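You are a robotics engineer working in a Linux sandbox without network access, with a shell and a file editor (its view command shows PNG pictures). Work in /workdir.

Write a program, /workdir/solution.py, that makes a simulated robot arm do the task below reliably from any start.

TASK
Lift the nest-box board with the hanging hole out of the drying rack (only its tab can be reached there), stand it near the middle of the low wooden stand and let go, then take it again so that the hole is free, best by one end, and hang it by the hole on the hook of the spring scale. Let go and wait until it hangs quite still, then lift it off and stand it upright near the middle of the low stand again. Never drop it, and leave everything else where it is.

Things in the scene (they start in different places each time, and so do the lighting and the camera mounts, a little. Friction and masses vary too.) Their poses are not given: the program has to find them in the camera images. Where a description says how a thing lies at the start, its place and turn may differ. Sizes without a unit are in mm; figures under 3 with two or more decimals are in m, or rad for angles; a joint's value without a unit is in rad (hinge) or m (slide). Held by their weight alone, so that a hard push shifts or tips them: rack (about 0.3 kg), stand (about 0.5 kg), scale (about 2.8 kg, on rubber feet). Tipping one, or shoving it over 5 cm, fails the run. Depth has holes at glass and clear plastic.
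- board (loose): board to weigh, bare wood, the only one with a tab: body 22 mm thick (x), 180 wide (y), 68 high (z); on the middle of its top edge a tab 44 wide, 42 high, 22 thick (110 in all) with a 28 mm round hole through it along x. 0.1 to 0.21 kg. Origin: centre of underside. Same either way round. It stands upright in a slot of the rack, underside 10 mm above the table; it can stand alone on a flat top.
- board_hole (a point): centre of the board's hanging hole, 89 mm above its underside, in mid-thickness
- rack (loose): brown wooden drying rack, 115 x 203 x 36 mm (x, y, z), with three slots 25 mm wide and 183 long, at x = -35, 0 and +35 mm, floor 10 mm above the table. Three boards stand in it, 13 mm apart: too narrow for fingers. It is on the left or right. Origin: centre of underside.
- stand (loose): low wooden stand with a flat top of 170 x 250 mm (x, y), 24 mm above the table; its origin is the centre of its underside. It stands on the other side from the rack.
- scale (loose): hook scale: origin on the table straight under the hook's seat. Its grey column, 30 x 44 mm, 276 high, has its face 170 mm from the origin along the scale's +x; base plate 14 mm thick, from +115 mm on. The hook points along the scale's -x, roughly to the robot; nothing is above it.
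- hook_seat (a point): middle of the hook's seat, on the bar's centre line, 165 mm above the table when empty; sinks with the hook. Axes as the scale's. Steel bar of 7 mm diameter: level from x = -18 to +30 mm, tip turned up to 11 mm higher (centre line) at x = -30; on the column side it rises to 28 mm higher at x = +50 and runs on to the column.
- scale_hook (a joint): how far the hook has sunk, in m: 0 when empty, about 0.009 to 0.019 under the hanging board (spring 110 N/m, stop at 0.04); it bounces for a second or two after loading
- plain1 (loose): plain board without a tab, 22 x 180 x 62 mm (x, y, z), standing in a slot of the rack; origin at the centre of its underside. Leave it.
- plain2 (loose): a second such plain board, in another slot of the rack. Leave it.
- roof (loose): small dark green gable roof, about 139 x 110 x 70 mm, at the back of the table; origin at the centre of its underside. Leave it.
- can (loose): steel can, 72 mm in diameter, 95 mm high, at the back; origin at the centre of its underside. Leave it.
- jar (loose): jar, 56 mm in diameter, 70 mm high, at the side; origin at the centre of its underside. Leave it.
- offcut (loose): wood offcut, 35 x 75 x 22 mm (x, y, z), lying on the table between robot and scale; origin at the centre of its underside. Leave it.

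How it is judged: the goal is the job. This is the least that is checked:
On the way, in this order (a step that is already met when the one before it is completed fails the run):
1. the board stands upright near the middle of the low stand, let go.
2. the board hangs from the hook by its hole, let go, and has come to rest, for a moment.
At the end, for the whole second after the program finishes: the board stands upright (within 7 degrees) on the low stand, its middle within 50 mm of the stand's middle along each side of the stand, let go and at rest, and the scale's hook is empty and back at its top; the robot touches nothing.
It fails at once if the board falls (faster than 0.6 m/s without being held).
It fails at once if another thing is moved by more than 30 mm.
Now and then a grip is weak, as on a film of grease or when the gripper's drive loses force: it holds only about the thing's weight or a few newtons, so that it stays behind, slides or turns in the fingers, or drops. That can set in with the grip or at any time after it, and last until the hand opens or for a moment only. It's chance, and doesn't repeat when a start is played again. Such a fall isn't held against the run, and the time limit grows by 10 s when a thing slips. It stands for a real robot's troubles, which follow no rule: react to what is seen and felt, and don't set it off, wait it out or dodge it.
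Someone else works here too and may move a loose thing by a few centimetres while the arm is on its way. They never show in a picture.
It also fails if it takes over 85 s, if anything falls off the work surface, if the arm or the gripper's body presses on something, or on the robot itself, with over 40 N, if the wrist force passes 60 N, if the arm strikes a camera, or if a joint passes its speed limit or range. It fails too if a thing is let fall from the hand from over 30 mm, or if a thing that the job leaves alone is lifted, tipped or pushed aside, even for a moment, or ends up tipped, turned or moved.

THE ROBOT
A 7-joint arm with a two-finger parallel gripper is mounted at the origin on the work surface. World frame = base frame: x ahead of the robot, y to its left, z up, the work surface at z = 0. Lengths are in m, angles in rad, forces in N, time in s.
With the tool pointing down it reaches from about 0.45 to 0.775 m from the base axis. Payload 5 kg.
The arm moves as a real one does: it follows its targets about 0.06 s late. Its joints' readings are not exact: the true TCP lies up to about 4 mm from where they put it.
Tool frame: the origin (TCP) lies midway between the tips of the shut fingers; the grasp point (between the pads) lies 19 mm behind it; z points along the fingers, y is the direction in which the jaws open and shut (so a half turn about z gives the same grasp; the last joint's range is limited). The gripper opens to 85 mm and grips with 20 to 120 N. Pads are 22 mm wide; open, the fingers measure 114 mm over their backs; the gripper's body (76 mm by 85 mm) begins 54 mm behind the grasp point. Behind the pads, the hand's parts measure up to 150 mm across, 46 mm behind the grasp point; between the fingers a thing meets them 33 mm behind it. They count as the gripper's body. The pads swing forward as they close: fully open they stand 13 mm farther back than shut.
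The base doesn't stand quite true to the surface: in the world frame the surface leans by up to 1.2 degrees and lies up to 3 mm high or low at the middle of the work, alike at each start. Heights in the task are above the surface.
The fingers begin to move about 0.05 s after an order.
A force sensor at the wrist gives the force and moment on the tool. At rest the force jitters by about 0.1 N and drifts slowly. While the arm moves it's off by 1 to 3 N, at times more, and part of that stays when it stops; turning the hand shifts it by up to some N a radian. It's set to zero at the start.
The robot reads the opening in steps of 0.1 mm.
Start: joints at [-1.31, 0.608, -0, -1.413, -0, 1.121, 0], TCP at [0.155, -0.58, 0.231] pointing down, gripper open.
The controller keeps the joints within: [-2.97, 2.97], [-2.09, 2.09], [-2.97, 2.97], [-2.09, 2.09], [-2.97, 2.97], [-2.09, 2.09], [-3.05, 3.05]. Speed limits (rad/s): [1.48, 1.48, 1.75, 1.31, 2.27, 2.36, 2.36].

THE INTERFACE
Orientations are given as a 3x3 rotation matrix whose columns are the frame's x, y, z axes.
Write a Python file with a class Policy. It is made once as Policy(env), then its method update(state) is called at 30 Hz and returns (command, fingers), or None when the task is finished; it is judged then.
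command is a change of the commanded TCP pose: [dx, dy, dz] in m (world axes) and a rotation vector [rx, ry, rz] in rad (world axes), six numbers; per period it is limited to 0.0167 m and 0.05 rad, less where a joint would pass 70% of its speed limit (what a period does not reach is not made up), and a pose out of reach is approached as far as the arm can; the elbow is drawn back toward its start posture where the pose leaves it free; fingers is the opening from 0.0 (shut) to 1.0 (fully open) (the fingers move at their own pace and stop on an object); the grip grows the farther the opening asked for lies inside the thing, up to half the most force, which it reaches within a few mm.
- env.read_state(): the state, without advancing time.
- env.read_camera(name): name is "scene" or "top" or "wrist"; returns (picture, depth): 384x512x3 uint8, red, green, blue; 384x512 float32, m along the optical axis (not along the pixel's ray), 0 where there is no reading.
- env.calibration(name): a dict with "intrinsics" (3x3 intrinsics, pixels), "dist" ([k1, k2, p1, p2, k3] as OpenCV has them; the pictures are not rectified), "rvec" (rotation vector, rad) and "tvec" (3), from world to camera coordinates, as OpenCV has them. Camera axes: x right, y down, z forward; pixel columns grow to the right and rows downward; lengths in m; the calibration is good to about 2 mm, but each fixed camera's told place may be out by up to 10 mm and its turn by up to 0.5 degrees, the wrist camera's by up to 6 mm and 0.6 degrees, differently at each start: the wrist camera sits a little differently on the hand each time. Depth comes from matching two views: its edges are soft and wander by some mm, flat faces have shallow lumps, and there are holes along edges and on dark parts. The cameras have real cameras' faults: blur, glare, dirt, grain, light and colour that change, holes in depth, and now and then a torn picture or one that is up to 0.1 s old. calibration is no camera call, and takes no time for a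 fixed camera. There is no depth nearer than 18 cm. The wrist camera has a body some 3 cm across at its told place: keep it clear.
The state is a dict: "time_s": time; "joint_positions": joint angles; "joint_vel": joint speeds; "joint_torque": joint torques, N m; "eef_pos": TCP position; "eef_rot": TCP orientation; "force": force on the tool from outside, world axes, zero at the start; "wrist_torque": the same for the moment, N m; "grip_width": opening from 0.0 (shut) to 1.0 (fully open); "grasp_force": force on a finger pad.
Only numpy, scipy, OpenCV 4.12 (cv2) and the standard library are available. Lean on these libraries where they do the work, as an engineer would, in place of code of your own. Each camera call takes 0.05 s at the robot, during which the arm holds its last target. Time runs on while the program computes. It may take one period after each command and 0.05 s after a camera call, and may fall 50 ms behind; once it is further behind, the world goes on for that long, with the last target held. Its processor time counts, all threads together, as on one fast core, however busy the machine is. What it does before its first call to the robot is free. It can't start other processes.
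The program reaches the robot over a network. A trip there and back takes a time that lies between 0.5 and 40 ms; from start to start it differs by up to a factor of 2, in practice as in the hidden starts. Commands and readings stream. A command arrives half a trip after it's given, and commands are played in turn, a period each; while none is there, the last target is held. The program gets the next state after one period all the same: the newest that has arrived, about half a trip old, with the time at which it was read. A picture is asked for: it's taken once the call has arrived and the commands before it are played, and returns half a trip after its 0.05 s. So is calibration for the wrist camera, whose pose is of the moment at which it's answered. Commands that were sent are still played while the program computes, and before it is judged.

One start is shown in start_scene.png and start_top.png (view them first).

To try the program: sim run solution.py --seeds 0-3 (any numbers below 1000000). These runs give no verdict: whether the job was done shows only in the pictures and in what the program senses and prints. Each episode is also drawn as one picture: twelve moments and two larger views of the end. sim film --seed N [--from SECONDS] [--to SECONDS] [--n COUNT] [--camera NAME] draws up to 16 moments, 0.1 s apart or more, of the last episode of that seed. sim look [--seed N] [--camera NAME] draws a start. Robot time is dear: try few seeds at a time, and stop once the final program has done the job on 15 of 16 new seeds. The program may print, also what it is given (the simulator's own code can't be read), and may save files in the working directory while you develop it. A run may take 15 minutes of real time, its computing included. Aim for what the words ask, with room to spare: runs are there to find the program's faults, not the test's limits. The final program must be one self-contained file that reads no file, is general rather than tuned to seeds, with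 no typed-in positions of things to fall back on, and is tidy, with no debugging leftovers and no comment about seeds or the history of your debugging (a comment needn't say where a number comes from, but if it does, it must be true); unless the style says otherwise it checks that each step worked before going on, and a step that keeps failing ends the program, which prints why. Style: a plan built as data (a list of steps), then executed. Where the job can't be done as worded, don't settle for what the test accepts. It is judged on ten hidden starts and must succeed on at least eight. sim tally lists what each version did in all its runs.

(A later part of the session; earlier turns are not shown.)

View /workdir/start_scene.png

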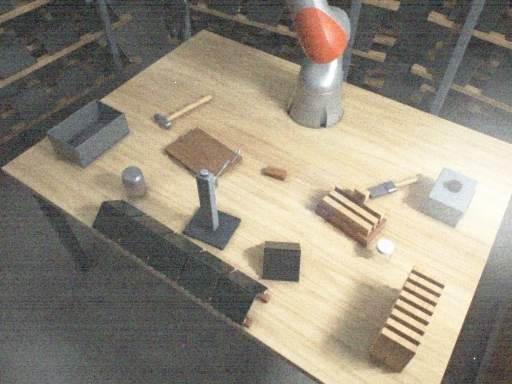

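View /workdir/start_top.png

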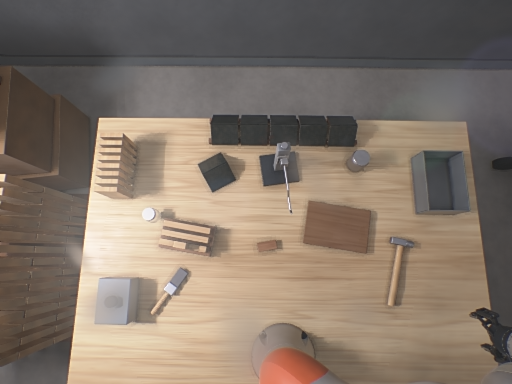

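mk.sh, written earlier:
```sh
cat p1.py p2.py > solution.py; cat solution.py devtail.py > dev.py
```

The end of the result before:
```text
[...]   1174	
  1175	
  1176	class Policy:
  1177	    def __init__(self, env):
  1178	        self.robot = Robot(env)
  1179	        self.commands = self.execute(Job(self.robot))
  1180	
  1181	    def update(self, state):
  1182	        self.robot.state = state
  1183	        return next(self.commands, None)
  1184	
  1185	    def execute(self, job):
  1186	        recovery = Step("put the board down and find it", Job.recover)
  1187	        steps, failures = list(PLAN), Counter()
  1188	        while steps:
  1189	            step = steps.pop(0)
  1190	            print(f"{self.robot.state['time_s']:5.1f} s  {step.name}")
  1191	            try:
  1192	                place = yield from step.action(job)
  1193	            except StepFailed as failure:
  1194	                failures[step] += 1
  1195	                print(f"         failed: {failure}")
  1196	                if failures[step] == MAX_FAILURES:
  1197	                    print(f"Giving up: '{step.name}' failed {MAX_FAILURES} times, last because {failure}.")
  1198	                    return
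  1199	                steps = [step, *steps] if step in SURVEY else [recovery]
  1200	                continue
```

```bash
cd /workdir && sh mk.sh; awk 'length>120 {print FILENAME": "FNR": "$0}' p1.py p2.py; grep -n "/ 1.0\b" p2.py; cat p2.py
```

```text
p2.py: 21:     twist, bend, spin = np.arctan2(wrist[1, 2], wrist[0, 2]), np.arccos(wrist[2, 2]), np.arctan2(wrist[2, 1], -wrist[2, 0])
p2.py: 22:     return min(distance - 0.414, 0.79 - distance, 0.1 * min(2.0 - abs(twist), bend - 0.2, 2.05 - bend, 2.95 - abs(spin)))
p2.py: 173:             require(not (yield from self.follow(poses, speed, force_limit, blend, patience=2)), "the hand met resistance")
p2.py: 387:         turns = Slerp([0, 0.5, 1], Rotation.from_matrix([T[:3, :3] for T in (first, pose(yaw=spin) @ POINTING_DOWN, last)]))
p2.py: 388:         arc = [pose(yaw=np.interp(k, [0, 1], angles)) @ frame(turns(k).as_matrix(), (np.interp(k, [0, 1], radii), 0, height))
p2.py: 436:         yield from robot.follow([raised(robot.target, lowest - z)], 0.03, 6.0, blend=4, until=lambda: robot.load < 0.045)
p2.py: 531:             ways = ([self.before_hook(HIGH), level], [entry]) if from_above else ([self.before_hook(LOW)], [level, entry])
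p2.py: 691:             way = up, self.beside_hook(up, self.stand), self.spot_on_stand() @ pose(0, -self.side * 0.11, 0.14) @ self.grip
p2.py: 799: # When a step reports the board's whereabouts, the plan goes on with these steps, and then with the weighing if it is still due.
36:                                     Rotation.from_matrix(a[:3, :3].T @ b[:3, :3]).magnitude() / 1.0,
# ---------------------------------------------------------------- the arm

def wrist_point(T):
    """The wrist's centre, seen from the shoulder, with the TCP at T."""
    return apply(T, [0, 0, -WRIST_TO_TCP]) - [0, 0, SHOULDER_HEIGHT]


def main_joints(T):
    """Base, shoulder and elbow angles with the TCP at T and the elbow upright."""
    x, y, z = wrist = wrist_point(T)
    elbow = np.arccos(np.clip((wrist @ wrist - UPPER_ARM ** 2 - FOREARM ** 2) / (2 * UPPER_ARM * FOREARM), -1, 1))
    lean = np.arctan2(FOREARM * np.sin(elbow), UPPER_ARM + FOREARM * np.cos(elbow))
    return np.array([np.arctan2(y, x), np.arctan2(np.hypot(x, y), z) - lean, elbow])


def reach_margin(T):
    """How far T is within the arm's reach and its wrist joints' ranges, in m (0.1 m to the radian)."""
    distance = np.linalg.norm(wrist_point(T))
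    base, shoulder, elbow = main_joints(T)
    wrist = (inv(pose(yaw=base, pitch=shoulder + elbow)) @ T @ pose(yaw=np.pi))[:3, :3]
    twist, bend, spin = np.arctan2(wrist[1, 2], wrist[0, 2]), np.arccos(wrist[2, 2]), np.arctan2(wrist[2, 1], -wrist[2, 0])
    return min(distance - 0.414, 0.79 - distance, 0.1 * min(2.0 - abs(twist), bend - 0.2, 2.05 - bend, 2.95 - abs(spin)))


def clearance(T, obstacles):
    """Distance from the obstacle points to hand and wrist, taken as a row of balls."""
    behind, radii = np.array([[0.06, 0.11, 0.16, 0.21, 0.26, 0.31], [0.06, 0.07, 0.07, 0.07, 0.085, 0.085]])
    return np.min(obstacles.query(apply(T, np.outer(behind, [0, 0, -1])))[0] - radii)


def trajectory(poses, speed, blend):
    """One pose per period along straight lines, with the corners rounded over blend periods."""
    times = [0.0]
    for a, b in zip(poses, poses[1:]):
        times.append(times[-1] + max(np.linalg.norm(b[:3, 3] - a[:3, 3]) / speed,
                                     Rotation.from_matrix(a[:3, :3].T @ b[:3, :3]).magnitude() / 1.0,
                                     np.max(np.abs(main_joints(b) - main_joints(a))) / 0.7, 1e-3))
    poses = np.array(poses)
    ticks = np.clip(np.arange(2 - blend, np.ceil(times[-1] * RATE) + blend) / RATE, 0, times[-1])
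    quats = Slerp(times, Rotation.from_matrix(poses[:, :3, :3]))(ticks).as_quat()
    quats *= np.cumprod(np.r_[1, np.sign((quats[1:] * quats[:-1]).sum(1))])[:, None]
    path = np.column_stack([np.interp(ticks, times, poses[:, i, 3]) for i in range(3)] + [quats])
    path = np.lib.stride_tricks.sliding_window_view(path, blend, axis=0).mean(-1)
    return [frame(R, p) for R, p in zip(Rotation.from_quat(path[:, 3:]).as_matrix(), path[:, :3])]


class Robot:
    """Motion, gripper and cameras. Methods that take time are generators of commands."""

    def __init__(self, env):
        self.env = env
        self.state = env.read_state()
        self.level = np.eye(4)  # the table frame in the world
        self.target = self.hand
        self.opening = 1.0
        self.least_grip = self.least_load = None  # pad force and load under which a motion fails, if watched
        self.empty_force, self.empty_moment = np.zeros(3), 0.0  # felt before the fingers last closed
        self.camera_offset = np.zeros(3)
        self.rays = {}

    @property
    def hand(self):
        return inv(self.level) @ frame(self.state["eef_rot"], self.state["eef_pos"])

    @property
    def width(self):
        return self.state["grip_width"] * MAX_OPENING

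    @property
    def holding(self):
        return self.width > 0.015 and self.state["grasp_force"] > 0.1

    @property
    def moment(self):
        """Moment about the jaws' axis, without the hand's own weight."""
        axes = self.state["eef_rot"]
        return axes[:, 1] @ self.state["wrist_torque"] + HAND_MOMENT * axes[2, 0]

    @property
    def load(self):
        """Moment (N m) about the jaws' axis with which a board held by its end weighs on the hand."""
        return self.empty_moment - self.moment

    def camera_pose(self, calibration):
        return inv(self.level) @ inv(frame(cv2.Rodrigues(calibration["rvec"])[0], calibration["tvec"]))

    def look(self, name="wrist"):
        _, depth = self.env.read_camera(name)
        calibration = self.env.calibration(name)
        if name not in self.rays:
            pixels = np.dstack(np.indices(depth.shape, np.float32)[::-1]).reshape(-1, 1, 2)
            rays = cv2.undistortPoints(pixels, calibration["intrinsics"], calibration["dist"])
            self.rays[name] = np.dstack([rays.reshape(*depth.shape, 2), np.ones_like(depth)])
        camera = self.camera_pose(calibration)
        if name == "wrist":
            camera[:3, 3] += self.hand[:3, :3] @ self.camera_offset
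        return View(depth, self.rays[name], calibration["intrinsics"], camera)

    def calibrate(self):
        """Level the frame with the fixed cameras and find the wrist camera's true place on the hand."""
        a, b, _ = np.mean([self.look(name).table for name in ("top", "scene")], axis=0)
        middle = np.array([0.55, 0, 0])  # of the work, where the table is within a few mm of zero height
        tilt = Rotation.from_rotvec([b, -a, 0])
        self.level = self.level @ frame(tilt.as_matrix(), middle - tilt.apply(middle))
        self.target = self.hand
        calibration = self.env.calibration("wrist")
        mount = inv(self.hand) @ self.camera_pose(calibration)
        offset = np.median([wrist_camera_offset(*self.env.read_camera("wrist"), calibration["intrinsics"], mount)
                            for _ in range(3)], axis=0)
        self.camera_offset = np.clip(offset, -0.006, 0.006)

    def command(self, T):
        """The command that takes the target to T."""
        axes = self.level[:3, :3]
        turn = Rotation.from_matrix(T[:3, :3] @ self.target[:3, :3].T).as_rotvec()
        change = np.r_[axes @ (T[:3, 3] - self.target[:3, 3]), axes @ turn]
        self.target = T
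        return change, self.opening

    def wait(self, seconds):
        for _ in range(round(seconds * RATE)):
            yield self.command(self.target)

    def feel(self, reading):
        """Hold still for a moment; returns the mean of reading()."""
        values = []
        for _ in range(6):
            yield self.command(self.target)
            values.append(reading())
        return np.mean(values, axis=0)

    def grip_fault(self, loads):
        if self.least_grip is not None and self.width < 0.015:
            return "the board came out of the fingers"
        if self.least_grip is not None and self.state["grasp_force"] < self.least_grip:
            return "the grip went weak"
        if self.least_load is not None and len(loads) >= 4 and max(loads[-4:]) < self.least_load:
            return "the board turned in the fingers"
        return None

    def follow(self, poses, speed, force_limit, blend=8, patience=1, until=lambda: False):
        """Run through the poses, or until() holds; brakes and fails if the grip goes.

        Returns True if it was stopped by a force over the limit for patience periods.
        """
        rest, loads, pushed = self.state["force"], [], 0
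        for T in trajectory([self.target, *poses], speed, blend) + [poses[-1]] * 5:
            if not pushed:
                free = self.hand
            stride = T[:3, 3] - self.target[:3, 3]
            yield self.command(T)
            pushed = pushed + 1 if np.linalg.norm(self.state["force"] - rest) > force_limit else 0
            if pushed == patience:
                for back in trajectory([self.target, free], 0.3, 1):  # the target runs ahead of the arm
                    yield self.command(back)
                yield from self.wait(0.2)
                return True
            if until():
                break
            loads.append(self.load)
            fault = self.grip_fault(loads)
            if fault:
                for share in (0.75, 0.5, 0.25):
                    yield self.command(pose(*share * stride) @ self.target)
                raise StepFailed(fault)
        return False

    def move(self, *poses, speed=0.35, force_limit=12.0, blend=8):
        """Go through the poses and stop at the last, without bumping into anything."""
        if len(poses) == 1 and np.allclose(poses[0], self.target):
            return
        for _ in range(3):
            require(not (yield from self.follow(poses, speed, force_limit, blend, patience=2)), "the hand met resistance")
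            for _ in range(6):
                if np.abs(inv(self.hand) @ self.target - np.eye(4)).max() < 0.001:
                    return
                yield self.command(self.target)
            self.target, poses = self.hand, poses[-1:]
        raise StepFailed("a pose is out of reach")

    def close(self, thickness):
        """Grip a thing of the given thickness, and watch the grip from then on."""
        felt = yield from self.feel(lambda: np.r_[self.state["force"], self.moment])
        self.empty_force, self.empty_moment = felt[:3], felt[3]
        self.opening = 0.0
        for _ in range(round(1.2 * RATE)):
            yield self.command(self.target)
            if self.state["grasp_force"] > FIRM_GRIP:
                break
        yield from self.wait(0.1)
        require(abs(self.width - thickness) < 0.004, "the fingers did not close on the board")
        require(self.state["grasp_force"] > FIRM_GRIP, "the grip is weak")
        self.least_grip = FIRM_GRIP

    def open(self):
        self.least_grip = self.least_load = None
        self.opening = 1.0
        for _ in range(round(1.5 * RATE)):
            if self.width > 0.08:
                return
            yield self.command(self.target)
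        raise StepFailed("the fingers did not open")


# ---------------------------------------------------------------- grips: the TCP in the board's frame

END_GRASP = np.array([BODY.y / 2 - 0.019, BODY.z - 0.017])  # y and z of the grasp point at an end
VIEW_DISTANCE = 0.12  # backed off so far from an end grip, the wrist camera has depth on the whole board


def face_grip(side, y, z, tilt):
    """Jaws across the thickness, hand leaning by tilt toward the end at side * y, camera on the other side."""
    return pose(0, side * y, z, -side * np.pi / 2, -tilt) @ POINTING_DOWN @ pose(z=GRASP_BEHIND_TCP)


def tab_grip(side):
    return face_grip(side, 0, HOLE_HEIGHT, 0)


def tab_viewpoint(side):
    return face_grip(side, 0.04, HOLE_HEIGHT + 0.115, 0)


def end_grip(side, tilt):
    return face_grip(side, *END_GRASP, tilt)


def lying_grip(x, y, heading, lean, spin, tips_ahead):
    """Grip at (x, y) in the LYING frame, the hand leaning toward heading and the fingertips just off the support."""
    height = 0.004 + tips_ahead * np.cos(lean) + OPEN_PAD_TIP[0] * abs(np.sin(lean)) - BODY.x / 2
    return inv(LYING) @ pose(x, y, height, heading, lean) @ POINTING_DOWN @ pose(z=GRASP_BEHIND_TCP, yaw=spin)


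# A lying board can be set upright if it is held across its tab by a hand leaning well over.
# Held across one end it can only be moved to where such a grip is possible.
RIGHTING_GRIPS = [lying_grip(0.096, 0, 0, lean, spin, 0.016) for lean in (0.78, 0.55) for spin in (0, np.pi)]
SHIFTING_GRIPS = [lying_grip(BODY.z / 2, end * 0.068, end * np.pi / 2, lean, spin, 0.011)
                  for lean in (0, 0.35, 0.7, -0.35) for end in (1, -1) for spin in (0, np.pi)]


# ---------------------------------------------------------------- the job

OVER_HOOK = SEAT_HEIGHT + 0.055  # a height that clears the whole bar
PAST_HOOK = BODY.y / 2 + 0.04  # so far to one side, the board is past the bar
LAST_BIT = 0.003  # of the way down to a support, taken slowest: the arm is stiff
# Heights of the hole over the seat: with the board clear over the bar, and with it just higher than the stand.
# Where it can be, a board held by one end is carried low: if it turns in the fingers, its far end then lands
# before it can swing out of them.
HIGH = OVER_HOOK + HOLE_HEIGHT - SEAT_HEIGHT
LOW = STAND.z + 0.014 + HOLE_HEIGHT - SEAT_HEIGHT
# The hole's way onto the hook, as (x, z) in the seat's frame: in at the tip's height, then low along the seat.
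THREADING = [(-0.054, 0.009), (-0.036, 0.009), (-0.027, 0.004), (0.005, 0.004)]


class Job:
    """The steps, the recovery, and what is known about the things."""

    def __init__(self, robot):
        self.robot = robot
        self.board = self.stand = self.seat = None  # poses, as last seen
        self.obstacles = None  # tree of points on the taller things
        self.side = self.tilt = None  # the end to take the board by, and the hand's lean
        self.grip = None  # the grip in use
        self.can_right = False  # whether the grip on a lying board is one of RIGHTING_GRIPS
        self.first_gap = 0.0  # far_end_gap when the fingers closed
        self.scale_view = None  # the picture in which the hook was last located
        self.weighed = False

    # -- seeing

    def measure(self, locate, guess):
        """Locate a thing with the wrist camera, until two pictures agree; returns its pose and the last view."""
        found, reason = [], "the pictures of a thing disagree"
        for _ in range(5):
            view = self.robot.look()
            try:
                T = locate(view, guess)
            except StepFailed as failure:
                reason = str(failure)
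                continue
            for other in found:
                if np.linalg.norm(T[:3, 3] - other[:3, 3]) < 0.002 and abs(yaw_of(inv(T) @ other)) < 0.02:
                    mean = Rotation.from_matrix([T[:3, :3], other[:3, :3]]).mean()
                    return frame(mean.as_matrix(), (T + other)[:3, 3] / 2), view
            found.append(T)
        raise StepFailed(reason)

    def unmoved(self, view, T, radius, lowest):
< truncated lines 299-543 >
...       yield from robot.move(*way, speed=0.18, force_limit=6, blend=14)
                self.check_grip()
                if not self.unmoved(self.scale_view, self.seat @ pose(COLUMN_FROM_SEAT), 0.1, 0.008):
                    break
            else:
                return
            print("         the scale was moved: looking again")
            yield from robot.move(self.before_hook(self.hole_now()[2], farthest=0.11), speed=0.1, force_limit=6)
            from_above = True
        raise StepFailed("the scale keeps moving")

    def hang(self):
        robot = self.robot
        yield from robot.move(*(self.hole_at(*p) @ self.grip for p in THREADING[1:]), speed=0.028, force_limit=4.5)
        self.check_grip()
        require((yield from self.lower_onto_hook()), "the hook does not take the board's weight")
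        yield from robot.open()

    def wait_until_still(self):
        """Watch the heights of the hanging board's two ends until they stay put for longer than a swing."""
        robot = self.robot
        yield from robot.move(self.end_viewpoint(), speed=0.2)
        start, samples, still = robot.state["time_s"], [], False
        while not still:
            view = robot.look()
            local = apply(inv(self.board), view.points[view.near(self.board, 0.1)])
            top = local[(outside(BODY, local[:, :2]) < -0.003) & (np.abs(local[:, 2] - BODY.z) < 0.025)]
            ends = [top[end * top[:, 1] > 0.05, 2] for end in (-1, 1)]
            yield from robot.wait(1 / RATE)
            waited = robot.state["time_s"] - start
            if min(map(len, ends)) > 30:
                samples.append((waited, *map(np.median, ends)))
            recent = np.array([heights for time, *heights in samples if time > waited - 1.2])
            require(len(recent) or waited < 1.2, "the board is not on the hook")
            require(waited < 15, "the board does not come to rest")
            still = waited > 1.3 and len(recent) >= 4 and recent.std(0).max() < 0.00015 + 0.00003 * waited
        self.board, _ = self.measure(locate_board, self.board)
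        require(self.whereabouts() == "on the hook", "the board does not hang by its hole")
        sunk = (self.hole_at(0, BAR_RADIUS - HOLE_RADIUS) - self.board)[2, 3]
        print(f"         the board hangs still; the hook has sunk {sunk * 1000:.0f} mm")
        self.weighed = True

    def lift_off(self):
        """Raise the board until the hook is back at its top, and draw it off over the tip."""
        robot = self.robot
        x, y, _ = self.hole_now()
        along = np.clip(x, BAR_LINE[1, 0] + BODY.x / 2, BAR_LINE[2, 0] - BODY.x / 2)
        self.seat = self.seat @ pose(x - along, y)  # the hanging board shows best where the seat is
        yield from robot.move(self.hole_at(along, THREADING[-1][1]) @ self.grip, speed=0.05, force_limit=6)
        yield from self.watch_load()
        yield from robot.move(*(self.hole_at(*p) @ self.grip for p in THREADING[-2::-1]), speed=0.035, force_limit=4.5)
        self.check_grip()

    def carry_back(self):
        over = raised(self.spot_on_stand() @ self.grip, 0.02)
        if self.must_cross:
            way = self.before_hook(HIGH), self.at_height(over, HIGH)
        else:
            way = self.before_hook(LOW + 0.006),
        yield from self.robot.move(self.before_hook(THREADING[0][1]), *way, over, speed=0.18, force_limit=6, blend=14)

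    # -- steps for a board that has fallen over

    def way_in(self, hand):
        """The poses that the hand passes on its way down to a lying board."""
        return [hand] + [raised(backed_off(hand, 0.05), height) for height in (0, 0.06, 0.12)]

    def take_lying(self, grips=RIGHTING_GRIPS + SHIFTING_GRIPS):
        robot = self.robot
        self.grip = self.choose(grips, lambda grip: self.way_in(self.board @ grip))
        self.can_right = any(self.grip is grip for grip in RIGHTING_GRIPS)
        hand = self.board @ self.grip
        yield from self.travel(backed_off(hand, 0.05))
        yield from robot.move(backed_off(hand, 0.018), speed=0.12, force_limit=6)
        if (yield from robot.follow([hand], 0.02, 3.0, blend=3)):
            require(np.linalg.norm(robot.target[:3, 3] - hand[:3, 3]) < 0.008, "a finger landed on something")
            yield from robot.move(backed_off(robot.target, 0.008), speed=0.05)
            self.grip = inv(self.board) @ robot.target
        yield from robot.close(TAB.y if self.can_right else BODY.z)
        yield from self.lift(0.02)
        up = backed_off(raised(robot.target, 0.03), 0.03)
        yield from robot.move(up, self.beside_hook(up, backed_off(up, 0.15)), speed=0.2)

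    def get_righting_grip(self):
        """If the board is held by an end, lay it on the stand and take it by the tab."""
        if self.can_right:
            return
        boards = [self.stand @ pose(z=STAND.z + BODY.x / 2, yaw=yaw) @ pose(-0.045) @ LYING
                  for yaw in np.arange(12) * np.pi / 6]
        board, grip = self.choose([(T, grip) for grip in RIGHTING_GRIPS for T in boards],
                                  lambda option: [option[0] @ self.grip] + self.way_in(option[0] @ option[1]))
        yield from self.travel(raised(board @ self.grip, 0.04))
        yield from self.set_down(board, 0.012)
        yield from self.robot.move(raised(self.robot.target, 0.06), speed=0.2)
        yield from self.take_lying([grip])

    def set_upright(self):
        turns = sorted(np.arange(-11, 13) * np.pi / 12, key=lambda turn: abs(fold(turn)))
        board = self.choose([self.spot_on_stand() @ pose(yaw=turn) for turn in turns],
                            lambda T: (T @ self.grip, raised(backed_off(T @ self.grip, 0.03), 0.08)))
        yield from self.travel(raised(board @ self.grip, 0.06))
        yield from self.set_down(board, 0.02)
        yield from self.robot.move(raised(backed_off(self.robot.target, 0.03), 0.08), speed=0.2)
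        self.board = self.within_wrist_range(board)
        return (yield from self.go_to_board())

    # -- recovery

    def within_wrist_range(self, board):
        """The upright board's pose, or the same turned half round, whichever suits the hand's last joint."""
        suits = np.cos(yaw_of(board) - bearing(board) - self.side * 0.7) > 0
        return board if suits else board @ pose(yaw=np.pi)

    def whereabouts(self):
        """Where the upright board is, as a key of WAY_ON."""
        x, y, z = apply(inv(self.seat) @ self.board, [0, 0, HOLE_HEIGHT])
        if np.hypot(x, y) < 0.06 and 0.003 < BAR_RADIUS - HOLE_RADIUS - z < MAX_SINKING:
            return "on the hook"
        if x > -0.13 and abs(y) < 0.11:
            return "upright by the hook"
        offset = inv(self.spot_on_stand()) @ self.board
        handy = abs(yaw_of(offset)) < 0.15 or (abs(yaw_of(offset)) < 0.6 and self.room([self.end_viewpoint()]) > 0)
        if np.hypot(*offset[:2, 3]) < 0.035 and abs(offset[2, 3]) < 0.006 and handy:
            return "on the stand"
        return "upright elsewhere"

    def go_to_board(self):
        """Go to where the steps that lead on from the upright board's whereabouts begin, and return these."""
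        place = self.whereabouts()
        if place != "upright elsewhere":
            yield from self.travel(self.end_viewpoint())
        return place

    def leave_on_hook(self):
        """If the hook is in the hole, let the spring take the board; returns whether it did."""
        x, y, z = self.hole_now()
        if x < THREADING[1][0] or abs(y) > 0.02 or z > 0.02:
            return False
        if (yield from self.robot.follow([self.hole_at(THREADING[-1][0], z) @ self.grip], 0.03, 5.0)):
            return False
        return (yield from self.lower_onto_hook())

    def press_down(self, goal):
        """Lower an end grip to goal, firmly enough for the support to level a board that droops."""
        robot = self.robot
        if (robot.target - goal)[2, 3] > 0.02 and (yield from robot.follow([raised(goal, 0.02)], 0.04, 12.0)):
            return
        yield from robot.follow([goal], 0.012, 12.0, blend=3)

    def drag_to_stand(self):
        """Bring an end grip over the stand, hand first, so that a drooping far end trails and rides up its edge."""
        robot = self.robot
        x, y, z = self.hole_now()
        if abs(y) < 0.03 and x > THREADING[0][0] - 0.01:
            yield from robot.move(self.before_hook(z), speed=0.05, force_limit=8)
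        if self.must_cross:
            # The board may dangle; lowered from beyond the stand's middle, it is drawn level over its far corner.
            up = self.at_height(robot.target, HIGH)
            way = up, self.beside_hook(up, self.stand), self.spot_on_stand() @ pose(0, -self.side * 0.11, 0.14) @ self.grip
        else:
            if z > LOW + 0.015:
                yield from self.press_down(self.at_height(robot.target, LOW))
            way = self.at_height(robot.target, LOW + 0.04), self.at_height(self.spot_on_stand() @ self.grip, LOW + 0.04)
        yield from robot.move(*way, speed=0.15, force_limit=8, blend=14)

    def put_down(self):
        """Bring the held board to the nearest support; returns whether it is then thought to be upright."""
        robot = self.robot
        held, spot = robot.target @ inv(self.grip), self.spot_on_stand()
        if self.by_end:
            if not (yield from self.leave_on_hook()):
                if np.hypot(*(held - spot)[:2, 3]) > 0.03 or (held - spot)[2, 3] > 0.09:
                    yield from self.drag_to_stand()
                    held = spot
                self.board = raised(held, spot[2, 3] - held[2, 3])
                yield from self.press_down(self.board @ self.grip)
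            return True
        upright = held[2, 2] > 0.99
        x, y, z = (held - self.board)[:3, 3]
        if np.hypot(x, y) < 0.01 and z < 0.035:
            yield from self.touch_down(max(z, 0) + 0.001)
            return upright
        if upright and np.hypot(*(held - spot)[:2, 3]) < 0.04:
            spot = raised(held, (spot - held)[2, 3])
        else:
            if not upright:
                spot = frame(held[:3, :3], apply(self.stand, [0, 0, STAND.z + BODY.x / 2]))
            yield from self.travel(raised(spot @ self.grip, 0.05))
        yield from self.set_down(spot, 0.03)
        return upright

    def search(self):
        """Look for the board from high above, on one side of the hook and then the other; returns its whereabouts."""
        robot = self.robot
        near_side = 1 if bearing(robot.target) > bearing(self.seat) else -1
        near_radius = np.clip(np.hypot(*robot.target[:2, 3]) - 0.07, 0.44, 0.58)
        for side, radius in ((near_side, near_radius), (-near_side, 0.44)):
            yield from self.travel(pose(yaw=bearing(self.seat) + side * 0.45) @ pose(radius, 0, 0.33) @ POINTING_DOWN)
            for _ in range(2):
                view = robot.look()
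                with suppress(StepFailed):
                    self.stand = locate_stand(view, self.stand)
                upright = search_upright(view, [self.hole_at(THREADING[-1][0], -HOLE_RADIUS - MAX_SINKING / 2)])
                if upright is not None:
                    self.board = self.within_wrist_range(upright)
                    return (yield from self.go_to_board())
                lying = search_lying(view, self.stand)
                if lying is not None:
                    self.board = lying
                    return "lying"
        raise StepFailed("the board is neither upright nor flat anywhere in sight")

    def recover(self):
        """Get the board out of the hand safely and find it; returns its whereabouts."""
        robot = self.robot
        robot.least_grip, robot.least_load = 0, None
        yield from robot.wait(0.2)
        upright = robot.holding and (yield from self.put_down())
        yield from robot.open()
        if robot.target[2, 3] < OVER_HOOK:
            yield from robot.move(backed_off(robot.target, 0.07), speed=0.2)
        return self.whereabouts() if upright else (yield from self.search())


# ---------------------------------------------------------------- the plan

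Step = namedtuple("Step", "name action")

SURVEY = [Step("find the things", Job.survey), Step("look at the hook", Job.look_at_hook)]
STANDING = [Step("check that it stands", Job.check_standing)]
FETCH = [
    Step("take the board by its tab", Job.take_by_tab),
    Step("lift it out", Job.lift_out),
    Step("carry it to the stand", Job.carry_to_stand),
    Step("stand it", Job.stand_board),
    *STANDING,
]
HANG = [
    Step("take it by one end", Job.take_by_end),
    Step("lift it", Job.lift_by_end),
    Step("bring it before the hook", Job.face_hook),
    Step("hang it", Job.hang),
]
RETURN = [
    Step("wait until it hangs still", Job.wait_until_still),
    Step("take it again", Job.take_by_end),
    Step("lift it off", Job.lift_off),
    Step("carry it back", Job.carry_back),
    Step("stand it again", Job.stand_board),
    *STANDING,
]
FETCH_BY_END = [
    Step("take it by one end", Job.take_by_end),
    Step("lift it", Job.lift_by_end),
    Step("bring it over the stand", Job.drag_to_stand),
    Step("stand it", Job.stand_board),
    *STANDING,
]
RIGHT = [
    Step("take the lying board", Job.take_lying),
    Step("get a grip to right it with", Job.get_righting_grip),
    Step("set it upright", Job.set_upright),
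]

PLAN = SURVEY + FETCH + HANG + RETURN

# When a step reports the board's whereabouts, the plan goes on with these steps, and then with the weighing if it is still due.
WAY_ON = {
    "lying": RIGHT,
    "upright by the hook": FETCH_BY_END,
    "upright elsewhere": FETCH,
    "on the stand": STANDING,
    "on the hook": RETURN,
}
MAX_FAILURES = 5


class Policy:
    def __init__(self, env):
        self.robot = Robot(env)
        self.commands = self.execute(Job(self.robot))

    def update(self, state):
        self.robot.state = state
        return next(self.commands, None)

    def execute(self, job):
        recovery = Step("put the board down and find it", Job.recover)
        steps, failures = list(PLAN), Counter()
        while steps:
            step = steps.pop(0)
            print(f"{self.robot.state['time_s']:5.1f} s  {step.name}")
            try:
                place = yield from step.action(job)
            except StepFailed as failure:
                failures[step] += 1
                print(f"         failed: {failure}")
                if failures[step] == MAX_FAILURES:
                    print(f"Giving up: '{step.name}' failed {MAX_FAILURES} times, last because {failure}.")
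                    return
                steps = [step, *steps] if step in SURVEY else [recovery]
                continue
            if place is not None:
                print(f"         the board is {place}")
                steps = WAY_ON[place] + ([] if job.weighed or place == "on the hook" else HANG + RETURN)
        print("Done: the board was weighed and stands on the stand.")
```

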